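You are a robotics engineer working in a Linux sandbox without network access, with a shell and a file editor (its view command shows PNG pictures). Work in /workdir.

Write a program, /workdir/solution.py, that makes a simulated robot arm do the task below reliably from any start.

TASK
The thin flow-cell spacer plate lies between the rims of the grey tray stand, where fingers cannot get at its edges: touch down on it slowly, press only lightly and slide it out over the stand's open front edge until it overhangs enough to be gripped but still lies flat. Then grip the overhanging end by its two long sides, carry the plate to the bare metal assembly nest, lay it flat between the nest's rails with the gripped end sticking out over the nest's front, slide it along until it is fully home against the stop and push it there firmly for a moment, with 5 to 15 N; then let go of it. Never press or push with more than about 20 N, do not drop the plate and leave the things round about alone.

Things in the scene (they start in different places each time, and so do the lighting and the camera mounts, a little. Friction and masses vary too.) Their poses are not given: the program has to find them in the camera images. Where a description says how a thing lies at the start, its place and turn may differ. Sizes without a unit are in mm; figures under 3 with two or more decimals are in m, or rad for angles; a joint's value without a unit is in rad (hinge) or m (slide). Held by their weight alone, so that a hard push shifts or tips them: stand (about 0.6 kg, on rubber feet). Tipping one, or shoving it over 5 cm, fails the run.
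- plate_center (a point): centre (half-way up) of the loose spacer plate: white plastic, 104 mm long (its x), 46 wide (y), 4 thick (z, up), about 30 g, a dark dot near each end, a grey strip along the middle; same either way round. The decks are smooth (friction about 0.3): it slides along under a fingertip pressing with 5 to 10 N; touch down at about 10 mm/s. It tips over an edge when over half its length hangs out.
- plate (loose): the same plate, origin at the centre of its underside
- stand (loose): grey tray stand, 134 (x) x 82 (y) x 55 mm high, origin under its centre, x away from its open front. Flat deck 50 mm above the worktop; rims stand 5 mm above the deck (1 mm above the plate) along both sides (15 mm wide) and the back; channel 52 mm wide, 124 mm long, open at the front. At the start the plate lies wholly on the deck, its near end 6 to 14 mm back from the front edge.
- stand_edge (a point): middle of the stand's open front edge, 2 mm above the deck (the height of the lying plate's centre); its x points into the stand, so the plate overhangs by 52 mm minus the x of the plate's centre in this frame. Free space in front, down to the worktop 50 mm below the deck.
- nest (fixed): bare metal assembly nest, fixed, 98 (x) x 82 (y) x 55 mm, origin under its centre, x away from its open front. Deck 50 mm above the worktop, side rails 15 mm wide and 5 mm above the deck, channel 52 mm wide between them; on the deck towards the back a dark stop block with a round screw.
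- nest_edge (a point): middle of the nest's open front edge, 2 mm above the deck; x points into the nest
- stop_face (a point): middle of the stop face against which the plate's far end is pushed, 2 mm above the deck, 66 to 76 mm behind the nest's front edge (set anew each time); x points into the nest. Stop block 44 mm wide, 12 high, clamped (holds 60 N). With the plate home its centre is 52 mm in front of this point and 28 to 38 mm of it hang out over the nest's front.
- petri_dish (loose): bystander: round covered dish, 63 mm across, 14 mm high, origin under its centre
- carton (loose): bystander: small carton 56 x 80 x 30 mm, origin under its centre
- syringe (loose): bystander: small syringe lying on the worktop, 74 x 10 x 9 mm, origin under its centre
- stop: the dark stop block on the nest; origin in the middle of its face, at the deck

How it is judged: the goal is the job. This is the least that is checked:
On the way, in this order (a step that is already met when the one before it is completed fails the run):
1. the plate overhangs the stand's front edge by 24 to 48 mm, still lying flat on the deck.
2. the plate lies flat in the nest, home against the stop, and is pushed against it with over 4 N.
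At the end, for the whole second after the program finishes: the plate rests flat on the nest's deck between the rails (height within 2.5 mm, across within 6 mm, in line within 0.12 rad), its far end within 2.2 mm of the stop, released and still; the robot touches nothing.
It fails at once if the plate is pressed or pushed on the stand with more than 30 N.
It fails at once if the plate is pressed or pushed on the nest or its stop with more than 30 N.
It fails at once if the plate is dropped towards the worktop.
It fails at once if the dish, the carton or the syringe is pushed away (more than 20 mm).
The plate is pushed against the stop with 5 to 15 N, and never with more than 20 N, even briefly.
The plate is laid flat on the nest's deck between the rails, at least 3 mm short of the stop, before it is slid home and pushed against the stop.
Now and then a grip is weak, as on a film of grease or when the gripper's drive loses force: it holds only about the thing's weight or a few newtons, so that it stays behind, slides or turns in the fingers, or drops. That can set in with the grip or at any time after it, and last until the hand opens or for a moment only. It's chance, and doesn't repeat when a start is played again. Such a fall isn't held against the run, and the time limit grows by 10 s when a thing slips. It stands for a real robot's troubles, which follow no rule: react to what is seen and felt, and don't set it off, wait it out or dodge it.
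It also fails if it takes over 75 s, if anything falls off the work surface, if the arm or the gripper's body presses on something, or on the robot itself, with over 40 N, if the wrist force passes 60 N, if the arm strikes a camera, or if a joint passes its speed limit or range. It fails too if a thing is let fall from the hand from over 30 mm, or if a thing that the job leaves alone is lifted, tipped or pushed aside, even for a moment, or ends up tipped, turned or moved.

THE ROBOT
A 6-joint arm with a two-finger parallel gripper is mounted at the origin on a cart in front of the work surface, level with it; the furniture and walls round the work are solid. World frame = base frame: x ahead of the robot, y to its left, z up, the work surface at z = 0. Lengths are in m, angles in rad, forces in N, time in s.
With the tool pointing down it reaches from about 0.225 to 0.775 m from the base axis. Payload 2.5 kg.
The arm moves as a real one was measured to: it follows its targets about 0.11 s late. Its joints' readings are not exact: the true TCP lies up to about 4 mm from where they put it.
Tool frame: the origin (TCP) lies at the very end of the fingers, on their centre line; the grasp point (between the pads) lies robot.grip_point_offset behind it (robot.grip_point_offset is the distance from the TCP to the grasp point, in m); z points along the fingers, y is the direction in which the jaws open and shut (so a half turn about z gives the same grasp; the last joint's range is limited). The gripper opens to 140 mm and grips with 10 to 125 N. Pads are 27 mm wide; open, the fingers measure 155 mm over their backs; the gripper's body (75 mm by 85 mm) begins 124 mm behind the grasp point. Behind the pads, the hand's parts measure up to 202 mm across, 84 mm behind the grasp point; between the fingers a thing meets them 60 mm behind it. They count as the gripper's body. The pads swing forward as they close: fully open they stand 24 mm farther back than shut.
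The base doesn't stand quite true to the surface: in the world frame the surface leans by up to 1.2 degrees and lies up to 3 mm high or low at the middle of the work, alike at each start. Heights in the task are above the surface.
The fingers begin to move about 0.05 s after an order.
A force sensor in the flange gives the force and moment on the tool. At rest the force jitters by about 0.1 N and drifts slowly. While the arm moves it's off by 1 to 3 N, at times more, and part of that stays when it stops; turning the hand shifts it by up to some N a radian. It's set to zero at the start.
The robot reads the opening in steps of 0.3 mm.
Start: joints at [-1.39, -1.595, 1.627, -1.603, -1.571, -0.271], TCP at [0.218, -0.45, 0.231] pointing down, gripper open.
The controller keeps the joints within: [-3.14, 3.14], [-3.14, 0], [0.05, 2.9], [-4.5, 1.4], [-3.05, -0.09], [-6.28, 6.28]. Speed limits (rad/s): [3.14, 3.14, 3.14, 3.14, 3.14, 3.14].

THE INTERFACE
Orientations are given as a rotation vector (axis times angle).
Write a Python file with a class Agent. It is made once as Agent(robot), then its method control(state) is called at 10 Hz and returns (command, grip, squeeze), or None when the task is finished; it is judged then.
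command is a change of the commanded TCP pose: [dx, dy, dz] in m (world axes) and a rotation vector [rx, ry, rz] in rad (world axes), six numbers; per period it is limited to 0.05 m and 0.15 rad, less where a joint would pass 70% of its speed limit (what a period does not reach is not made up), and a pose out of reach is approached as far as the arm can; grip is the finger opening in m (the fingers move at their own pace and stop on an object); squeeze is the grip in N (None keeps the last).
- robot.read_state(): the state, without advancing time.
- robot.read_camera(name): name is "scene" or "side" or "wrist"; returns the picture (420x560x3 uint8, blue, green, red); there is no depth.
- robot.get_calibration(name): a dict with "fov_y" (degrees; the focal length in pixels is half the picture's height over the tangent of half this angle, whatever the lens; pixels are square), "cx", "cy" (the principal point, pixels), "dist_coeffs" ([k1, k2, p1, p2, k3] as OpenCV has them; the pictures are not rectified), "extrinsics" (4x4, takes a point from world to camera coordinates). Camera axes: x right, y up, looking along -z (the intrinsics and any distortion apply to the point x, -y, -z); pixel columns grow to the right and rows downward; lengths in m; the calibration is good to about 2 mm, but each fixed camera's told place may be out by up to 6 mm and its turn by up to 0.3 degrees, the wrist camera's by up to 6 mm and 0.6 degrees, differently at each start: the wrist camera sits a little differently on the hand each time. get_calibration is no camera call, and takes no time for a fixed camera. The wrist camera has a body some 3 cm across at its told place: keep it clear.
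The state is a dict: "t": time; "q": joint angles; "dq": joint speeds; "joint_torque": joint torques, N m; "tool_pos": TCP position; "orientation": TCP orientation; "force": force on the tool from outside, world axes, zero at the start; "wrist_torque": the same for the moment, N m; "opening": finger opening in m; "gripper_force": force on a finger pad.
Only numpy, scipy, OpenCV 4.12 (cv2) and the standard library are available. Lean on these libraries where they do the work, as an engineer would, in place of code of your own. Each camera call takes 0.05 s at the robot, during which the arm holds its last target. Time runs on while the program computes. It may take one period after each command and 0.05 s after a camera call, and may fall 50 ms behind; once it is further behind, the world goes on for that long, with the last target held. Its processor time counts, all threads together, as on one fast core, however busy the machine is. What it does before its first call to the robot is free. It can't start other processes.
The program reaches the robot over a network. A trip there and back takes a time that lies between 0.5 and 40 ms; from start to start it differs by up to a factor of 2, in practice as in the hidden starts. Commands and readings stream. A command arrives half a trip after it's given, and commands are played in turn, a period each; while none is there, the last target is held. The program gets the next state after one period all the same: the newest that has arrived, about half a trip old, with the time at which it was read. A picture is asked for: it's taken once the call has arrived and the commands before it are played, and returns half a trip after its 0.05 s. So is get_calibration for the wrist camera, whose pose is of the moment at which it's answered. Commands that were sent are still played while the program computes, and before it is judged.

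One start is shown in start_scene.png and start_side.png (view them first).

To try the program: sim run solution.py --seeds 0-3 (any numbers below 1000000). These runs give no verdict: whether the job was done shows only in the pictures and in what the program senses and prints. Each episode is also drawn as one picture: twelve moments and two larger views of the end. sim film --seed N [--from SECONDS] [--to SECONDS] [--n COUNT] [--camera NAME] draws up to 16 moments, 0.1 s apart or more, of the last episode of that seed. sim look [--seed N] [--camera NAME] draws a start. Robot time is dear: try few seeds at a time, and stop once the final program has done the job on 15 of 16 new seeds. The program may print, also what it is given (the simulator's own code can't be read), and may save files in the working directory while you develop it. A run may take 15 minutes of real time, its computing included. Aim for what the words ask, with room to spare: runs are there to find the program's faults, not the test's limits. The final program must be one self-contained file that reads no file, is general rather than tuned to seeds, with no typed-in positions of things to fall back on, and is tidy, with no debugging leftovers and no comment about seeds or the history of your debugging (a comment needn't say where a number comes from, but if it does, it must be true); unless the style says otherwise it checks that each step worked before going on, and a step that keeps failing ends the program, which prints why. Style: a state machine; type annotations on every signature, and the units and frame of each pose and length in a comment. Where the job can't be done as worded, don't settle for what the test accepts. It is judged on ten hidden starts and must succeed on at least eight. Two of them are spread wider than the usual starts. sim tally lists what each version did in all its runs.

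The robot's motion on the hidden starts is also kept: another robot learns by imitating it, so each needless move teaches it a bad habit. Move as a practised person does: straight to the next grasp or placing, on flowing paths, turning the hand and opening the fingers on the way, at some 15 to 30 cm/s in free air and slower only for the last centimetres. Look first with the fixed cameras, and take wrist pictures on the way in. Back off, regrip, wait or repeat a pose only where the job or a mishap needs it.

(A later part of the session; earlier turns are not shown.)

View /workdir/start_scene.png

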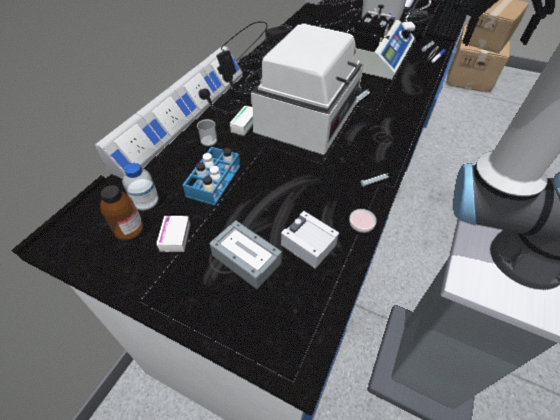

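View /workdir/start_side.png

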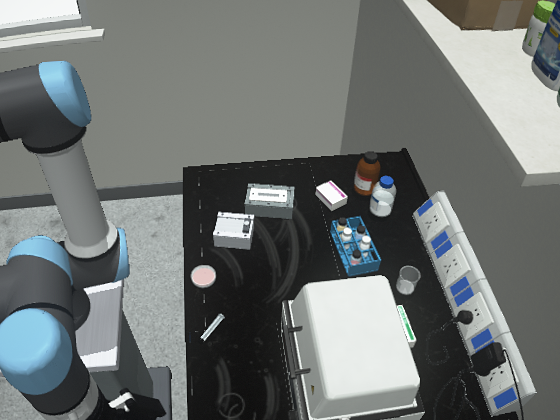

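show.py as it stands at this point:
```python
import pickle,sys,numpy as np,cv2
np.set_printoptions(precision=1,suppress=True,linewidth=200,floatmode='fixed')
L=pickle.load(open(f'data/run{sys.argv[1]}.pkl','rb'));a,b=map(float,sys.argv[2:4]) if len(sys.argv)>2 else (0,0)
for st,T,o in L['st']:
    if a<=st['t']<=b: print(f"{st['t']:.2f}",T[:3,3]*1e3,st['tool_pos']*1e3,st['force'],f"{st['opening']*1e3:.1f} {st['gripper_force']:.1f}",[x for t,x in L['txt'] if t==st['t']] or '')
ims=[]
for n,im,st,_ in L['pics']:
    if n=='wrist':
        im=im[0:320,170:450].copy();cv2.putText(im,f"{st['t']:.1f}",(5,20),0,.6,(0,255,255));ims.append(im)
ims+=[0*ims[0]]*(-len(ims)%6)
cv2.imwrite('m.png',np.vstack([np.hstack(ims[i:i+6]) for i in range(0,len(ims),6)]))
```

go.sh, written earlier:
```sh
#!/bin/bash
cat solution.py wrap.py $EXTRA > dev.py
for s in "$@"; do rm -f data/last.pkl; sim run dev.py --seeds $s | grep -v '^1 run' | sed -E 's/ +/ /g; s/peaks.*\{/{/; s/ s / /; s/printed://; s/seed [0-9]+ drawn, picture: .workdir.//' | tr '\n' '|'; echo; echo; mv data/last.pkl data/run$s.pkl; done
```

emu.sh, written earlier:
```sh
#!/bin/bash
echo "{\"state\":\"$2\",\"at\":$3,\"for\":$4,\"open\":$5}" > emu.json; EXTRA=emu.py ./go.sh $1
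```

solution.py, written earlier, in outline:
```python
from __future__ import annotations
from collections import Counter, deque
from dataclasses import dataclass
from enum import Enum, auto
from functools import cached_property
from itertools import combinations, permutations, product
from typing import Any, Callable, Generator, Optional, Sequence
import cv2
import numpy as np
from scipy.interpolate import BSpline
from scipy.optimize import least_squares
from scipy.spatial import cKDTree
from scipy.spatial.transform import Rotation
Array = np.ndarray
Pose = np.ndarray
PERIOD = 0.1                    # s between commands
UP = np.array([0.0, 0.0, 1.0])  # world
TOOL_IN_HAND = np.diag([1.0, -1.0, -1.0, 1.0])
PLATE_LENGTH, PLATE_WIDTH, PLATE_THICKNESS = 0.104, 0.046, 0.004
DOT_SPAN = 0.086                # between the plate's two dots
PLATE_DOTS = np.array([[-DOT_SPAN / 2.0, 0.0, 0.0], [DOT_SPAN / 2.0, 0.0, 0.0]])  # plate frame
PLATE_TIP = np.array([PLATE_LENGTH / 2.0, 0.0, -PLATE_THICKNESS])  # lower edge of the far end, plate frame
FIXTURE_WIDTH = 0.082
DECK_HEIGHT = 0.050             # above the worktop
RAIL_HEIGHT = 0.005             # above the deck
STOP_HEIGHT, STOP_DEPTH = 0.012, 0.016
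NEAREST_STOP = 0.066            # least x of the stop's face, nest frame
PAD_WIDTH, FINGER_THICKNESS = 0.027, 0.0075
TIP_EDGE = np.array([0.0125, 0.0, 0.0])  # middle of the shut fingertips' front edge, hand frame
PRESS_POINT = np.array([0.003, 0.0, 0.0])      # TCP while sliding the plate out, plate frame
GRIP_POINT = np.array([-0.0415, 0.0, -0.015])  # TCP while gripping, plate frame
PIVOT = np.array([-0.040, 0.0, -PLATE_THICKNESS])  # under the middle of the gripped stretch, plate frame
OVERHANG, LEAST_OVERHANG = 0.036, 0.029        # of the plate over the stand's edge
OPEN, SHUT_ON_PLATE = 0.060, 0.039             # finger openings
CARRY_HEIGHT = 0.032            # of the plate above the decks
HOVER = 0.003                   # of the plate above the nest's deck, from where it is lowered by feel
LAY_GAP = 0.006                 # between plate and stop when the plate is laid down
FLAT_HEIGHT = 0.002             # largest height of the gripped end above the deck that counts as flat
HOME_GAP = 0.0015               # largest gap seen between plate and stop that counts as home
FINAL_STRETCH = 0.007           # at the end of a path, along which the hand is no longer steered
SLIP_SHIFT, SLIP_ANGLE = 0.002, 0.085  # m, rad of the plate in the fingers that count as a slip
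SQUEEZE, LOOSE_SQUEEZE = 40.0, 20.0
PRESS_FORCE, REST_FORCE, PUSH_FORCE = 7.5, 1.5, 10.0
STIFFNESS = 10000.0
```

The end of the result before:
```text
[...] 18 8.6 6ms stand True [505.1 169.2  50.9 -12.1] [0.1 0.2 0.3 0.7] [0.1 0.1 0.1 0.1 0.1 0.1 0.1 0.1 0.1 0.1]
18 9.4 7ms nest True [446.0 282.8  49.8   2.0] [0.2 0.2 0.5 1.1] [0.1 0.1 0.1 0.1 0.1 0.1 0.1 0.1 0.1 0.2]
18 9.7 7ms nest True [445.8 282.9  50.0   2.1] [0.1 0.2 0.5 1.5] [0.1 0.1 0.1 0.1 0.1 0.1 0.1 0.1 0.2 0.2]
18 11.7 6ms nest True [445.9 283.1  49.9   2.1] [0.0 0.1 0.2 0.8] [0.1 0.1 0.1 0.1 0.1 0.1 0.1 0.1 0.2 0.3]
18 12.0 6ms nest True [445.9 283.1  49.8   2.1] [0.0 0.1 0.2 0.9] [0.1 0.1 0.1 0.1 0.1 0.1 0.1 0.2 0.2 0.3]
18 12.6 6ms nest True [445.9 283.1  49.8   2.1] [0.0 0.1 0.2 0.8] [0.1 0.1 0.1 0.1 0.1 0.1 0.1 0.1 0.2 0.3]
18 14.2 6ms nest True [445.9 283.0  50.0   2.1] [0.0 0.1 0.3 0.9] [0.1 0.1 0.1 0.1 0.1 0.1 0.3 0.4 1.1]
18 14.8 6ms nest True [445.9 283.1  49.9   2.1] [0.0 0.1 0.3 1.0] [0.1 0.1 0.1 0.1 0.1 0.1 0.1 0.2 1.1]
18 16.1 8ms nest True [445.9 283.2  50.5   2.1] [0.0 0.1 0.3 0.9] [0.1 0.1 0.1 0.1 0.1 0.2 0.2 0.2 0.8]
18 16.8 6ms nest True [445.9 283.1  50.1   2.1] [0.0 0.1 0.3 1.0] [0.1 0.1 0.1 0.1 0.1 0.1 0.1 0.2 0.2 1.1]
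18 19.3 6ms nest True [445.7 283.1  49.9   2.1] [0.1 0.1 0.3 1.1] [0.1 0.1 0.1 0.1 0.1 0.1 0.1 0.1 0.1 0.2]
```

```bash
cd /workdir; ./go.sh 14 18 19 20 21 22; ./emu.sh 8 CARRY 1.6 0.15 0.05; ./emu.sh 13 CARRY 0.85 0.15 0.05
```

```text
seed 14: ran (15.9 s, 0.28 of it while the program computed)| {'wrist_N': 11.82, 'joint_speed': 0.21}| | 0.0 SURVEY| 0.0 APPROACH| 3.9 TOUCH| 5.2 SLIDE_OUT| 6.4 overhang 34.5 mm| 6.4 REACH| 7.7 GRIP| 7.9 CARRY| 10.7 LAY| 11.5 laid 6.1 mm short of the stop, 0.0 mm above the deck as seen| 11.5 PUSH| 13.5 pushed with 9.2 N| 13.6 RELEASE| 14.5 gap 0.2 mm, across -0.2 mm, turn 0.003 rad| 14.5 done|pics/film_55_14.png|

seed 18: ran (15.61 s, 0.3 of it while the program computed)| {'wrist_N': 12.73, 'joint_speed': 0.26}| | 0.0 SURVEY| 0.0 APPROACH| 4.2 TOUCH| 5.8 SLIDE_OUT| 6.9 overhang 34.8 mm| 6.9 REACH| 8.2 GRIP| 8.4 CARRY| 10.5 LAY| 11.3 laid 5.9 mm short of the stop, 0.2 mm above the deck as seen| 11.3 PUSH| 13.2 pushed with 9.2 N| 13.3 RELEASE| 14.2 gap -0.0 mm, across 0.0 mm, turn 0.003 rad| 14.2 done|pics/film_56_18.png|

seed 19: ran (15.57 s, 0.27 of it while the program computed)| {'wrist_N': 11.69, 'joint_speed': 0.24}| | 0.0 SURVEY| 0.0 APPROACH| 3.7 TOUCH| 4.9 SLIDE_OUT| 6.2 overhang 34.5 mm| 6.2 REACH| 7.4 GRIP| 7.6 CARRY| 10.6 LAY| 11.2 laid 6.0 mm short of the stop, 0.5 mm above the deck as seen| 11.2 PUSH| 13.2 pushed with 8.6 N| 13.3 RELEASE| 14.2 gap -0.4 mm, across 0.6 mm, turn -0.001 rad| 14.2 done|pics/film_57_19.png|

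seed 20: ran (43.0 s, 0.21 of it while the program computed)| {'wrist_N': 29.08, 'joint_speed': 0.24}| | 0.0 SURVEY| 0.0 APPROACH| 3.9 TOUCH| 5.3 SLIDE_OUT| 6.6 overhang 34.7 mm| 6.6 REACH| 7.8 GRIP| 8.0 CARRY| 9.8 LAY| 10.7 laid 6.3 mm short of the stop, 0.3 mm above the deck as seen| 10.7 PUSH| 12.3 pushed with 9.2 N| 12.4 RELEASE| 13.3 gap 4.0 mm, across -0.5 mm, turn 0.000 rad| 13.3 REGRIP| 14.4 GRIP| 14.6 PUSH| 16.2 pushed with 8.6 N| 16.3 RELEASE| 17.2 gap 4.0 mm, across -0.3 mm, turn 0.000 rad| 17.2 REGRIP| 18.3 GRIP| 18.5 PUSH| 20.1 pushed with 9.4 N| 20.2 RELEASE| 21.1 gap 4.0 mm, across -0.3 mm, turn -0.000 rad| 21.1 REGRIP| 22.2 GRIP| 22.4 PUSH| 24.0 pushed with 8.9 N| 24.1 RELEASE| 25.0 gap 4.3 mm, across -0.3 mm, turn 0.000 rad| 25.0 REGRIP| 26.1 GRIP| 26.3 PUSH| 27.9 pushed with 8.9 N| 28.0 RELEASE| 28.9 gap 4.2 mm, across -0.3 mm, turn 0.001 rad| 28.9 REGRIP| 30.0 GRIP| 30.2 PUSH| 31.8 pushed with 8.9 N| 31.9 RELEASE| 32.8 gap 4.3 mm, across -0.2 mm, turn 0.001 rad| 32.8 REGRIP| 33.9 GRIP| 34.1 PUSH| 35.7 pushed with 8.6 N| 35.8 RELEASE| 36.7 gap 4.3 mm, across -0.2 mm, turn 0.001 rad| 36.7 REGRIP| 37.8 GRIP| 38.0 PUSH| 39.6 pushed with 8.9 N| 39.7 RELEASE| 40.6 gap 4.3 mm, across -0.1 mm, turn 0.000 rad| 40.6 REGRIP| 41.7 giving up: GRIP was tried 8 times|pics/film_58_20.png|

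seed 21: ran (16.87 s, 0.27 of it while the program computed)| {'wrist_N': 11.5, 'joint_speed': 0.26}| | 0.0 SURVEY| 0.0 APPROACH| 4.7 TOUCH| 6.2 SLIDE_OUT| 7.4 overhang 34.8 mm| 7.4 REACH| 8.6 GRIP| 8.8 CARRY| 11.4 LAY| 12.3 laid 5.7 mm short of the stop, -0.4 mm above the deck as seen| 12.3 PUSH| 14.5 pushed with 9.0 N| 14.6 RELEASE| 15.5 gap -0.1 mm, across 0.3 mm, turn -0.002 rad| 15.5 done|pics/film_59_21.png|

seed 22: ran (15.17 s, 0.23 of it while the program computed)| {'wrist_N': 11.02, 'joint_speed': 0.24}| | 0.0 SURVEY| 0.0 APPROACH| 3.9 TOUCH| 5.0 SLIDE_OUT| 6.3 overhang 34.6 mm| 6.3 REACH| 7.5 GRIP| 7.7 CARRY| 10.1 LAY| 10.8 laid 6.1 mm short of the stop, 0.0 mm above the deck as seen| 10.8 PUSH| 12.8 pushed with 9.2 N| 12.9 RELEASE| 13.8 gap -0.3 mm, across -0.2 mm, turn 0.001 rad| 13.8 done|pics/film_60_22.png|

seed 8: ran (35.3 s, 0.32 of it while the program computed)| {'wrist_N': 13.16, 'joint_speed': 0.46}| | 0.0 SURVEY| 0.0 APPROACH| 4.6 TOUCH| 6.0 SLIDE_OUT| 7.2 overhang 34.8 mm| 7.2 REACH| 8.5 GRIP| 8.7 CARRY| 10.8 the plate has fallen from the fingers| 10.8 FIND| 13.2 the plate lies outside the channels| 13.2 PICK_UP| 16.7 GRIP| 16.9 CARRY| 17.2 the plate does not come up properly| 17.2 PUT_BACK| 17.2 REGRIP| 17.6 FIND| 20.5 the plate lies outside the channels| 20.5 PICK_UP| 23.9 GRIP| 24.1 CARRY| 28.7 SET_DOWN| 29.8 REGRIP| 30.7 GRIP| 30.9 PUSH| 32.9 pushed with 9.2 N| 33.0 RELEASE| 33.9 gap -0.2 mm, across -0.3 mm, turn -0.007 rad| 33.9 done|pics/film_61_8.png|

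seed 13: ran (13.52 s, 0.28 of it while the program computed)| {'wrist_N': 10.62, 'joint_speed': 0.26}| | 0.0 SURVEY| 0.0 APPROACH| 4.1 TOUCH| 5.6 SLIDE_OUT| 6.9 overhang 34.6 mm| 6.9 REACH| 8.2 GRIP| 8.3 CARRY| 9.4 the plate has slipped in the fingers and dips by 0.01 rad| 9.7 the plate has fallen from the fingers| 9.7 FIND| 12.2 the plate lies outside the channels| 12.2 PICK_UP| 12.2 giving up: the plate lies where the fingers cannot get at it|pics/film_62_13.png|
```

```bash
cd /workdir; python3 show.py 20 10.6 12.5; python3 show.py 8 16.6 17.7; python3 - <<'E'
import pickle,cv2,numpy as np
from solution import *
o=[]
L=pickle.load(open('data/run20.pkl','rb'))
for k in (7,8,9,10):
    i,vp,h,stand,nest,*_=L['looks'][k];im=L['pics'][i][1];v=View(im,L['cal'],vp);print(fit_stop(v,nest))
    o.append(cv2.resize(im[20:160,245:385],(420,420),interpolation=cv2.INTER_CUBIC))
r=[np.hstack(o)]
L=pickle.load(open('data/run13.pkl','rb'));r.append(np.hstack([p[1] for p in L['pics'][-3:]]))
L=pickle.load(open('data/run8.pkl','rb'));r.append(np.hstack([p[1] for p in L['pics'] if 13<p[2]['t']<17.3][:3]))
cv2.imwrite('m.png',np.vstack(r))
E
```

View /workdir/m.png

```text
10.65 [554.1 195.0  38.7] [552.8 194.7  38.5] [-4.4 -3.8  4.3] 43.4 41.1 ['laid 6.3 mm short of the stop, 0.3 mm above the deck as seen', 'PUSH']
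10.82 [555.9 195.5  38.7] [553.0 194.7  38.8] [-3.8 -4.1  1.9] 43.4 41.0 
10.92 [557.4 195.8  38.7] [554.2 195.0  38.9] [-4.2 -3.4  1.9] 43.4 41.0 
11.02 [557.9 196.0  38.8] [555.7 195.4  38.8] [-9.7 -5.0  5.4] 43.4 41.3 
11.12 [556.7 195.7  38.8] [556.0 195.5  38.7] [-20.7  -8.8  13.9] 43.4 41.9 
11.22 [556.6 195.6  39.2] [556.0 195.5  38.7] [-21.3  -8.9  13.5] 43.4 41.9 
11.32 [556.6 195.7  39.4] [555.9 195.4  38.8] [-14.0  -7.6   6.4] 43.4 41.3 
11.42 [556.8 195.7  39.4] [555.8 195.4  38.9] [-10.2  -6.3   1.7] 43.4 40.9 
11.52 [557.0 195.8  39.4] [555.8 195.4  39.0] [-10.7  -6.3   1.7] 43.4 40.9 
11.62 [557.2 195.8  39.4] [555.8 195.4  38.9] [-11.8  -6.7   1.7] 43.4 41.0 
11.72 [557.3 195.8  39.4] [555.9 195.5  38.9] [-13.5  -6.3   3.6] 43.4 41.1 
11.82 [557.4 195.8  39.5] [555.9 195.5  38.9] [-14.9  -6.7   4.1] 43.4 41.1 
11.92 [557.4 195.9  39.6] [555.9 195.5  38.9] [-15.5  -7.3   3.5] 43.4 41.1 
12.02 [557.4 195.9  39.6] [555.9 195.5  38.9] [-15.7  -7.4   3.3] 43.4 41.1 
12.12 [557.5 195.9  39.7] [555.9 195.5  38.9] [-15.6  -7.3   3.2] 43.4 41.1 
12.22 [557.5 195.9  39.7] [555.9 195.5  38.9] [-15.7  -7.1   2.9] 43.4 41.0 
12.32 [555.9 195.5  39.7] [555.9 195.5  38.9] [-15.5  -7.6   2.3] 43.4 41.0 ['pushed with 9.2 N']
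12.42 [555.9 195.5  39.7] [555.9 195.5  39.0] [-12.6  -6.8   0.9] 43.4 40.9 ['RELEASE']
16.63 [421.2  91.8  -1.3] [421.3  91.8  -3.3] [-1.9  0.8  8.4] 60.0 4.1 
16.73 [421.2  91.8  -1.3] [421.2  91.8  -3.1] [ 1.5  0.3 -0.3] 60.0 0.0 ['GRIP']
16.83 [421.2  91.8  -1.3] [421.2  91.8  -1.8] [ 1.0 -0.4 -0.2] 52.2 0.0 
16.93 [421.2  91.8   0.1] [421.4  91.8  -1.2] [1.1 0.2 1.1] 43.1 39.6 ['CARRY']
17.09 [421.2  91.8   1.4] [421.2  91.8  -1.0] [ 0.9  0.3 -0.3] 43.1 39.4 
17.19 [421.2  91.8   1.4] [421.2  91.8  -0.0] [ 0.7  0.4 -0.2] 45.8 2.8 ['the plate does not come up properly', 'PUT_BACK', 'REGRIP']
17.35 [421.2  91.8   1.4] [421.2  91.8   1.3] [ 1.4  0.2 -0.6] 53.6 0.0 
17.45 [421.2  91.8   1.4] [421.2  91.8   1.4] [ 1.2  0.1 -0.5] 60.0 0.0 
17.55 [421.2  91.8   3.8] [421.2  91.8   1.4] [ 1.0  0.1 -0.4] 60.0 0.0 ['FIND']
0.07025
0.07125
0.071
0.07025
```

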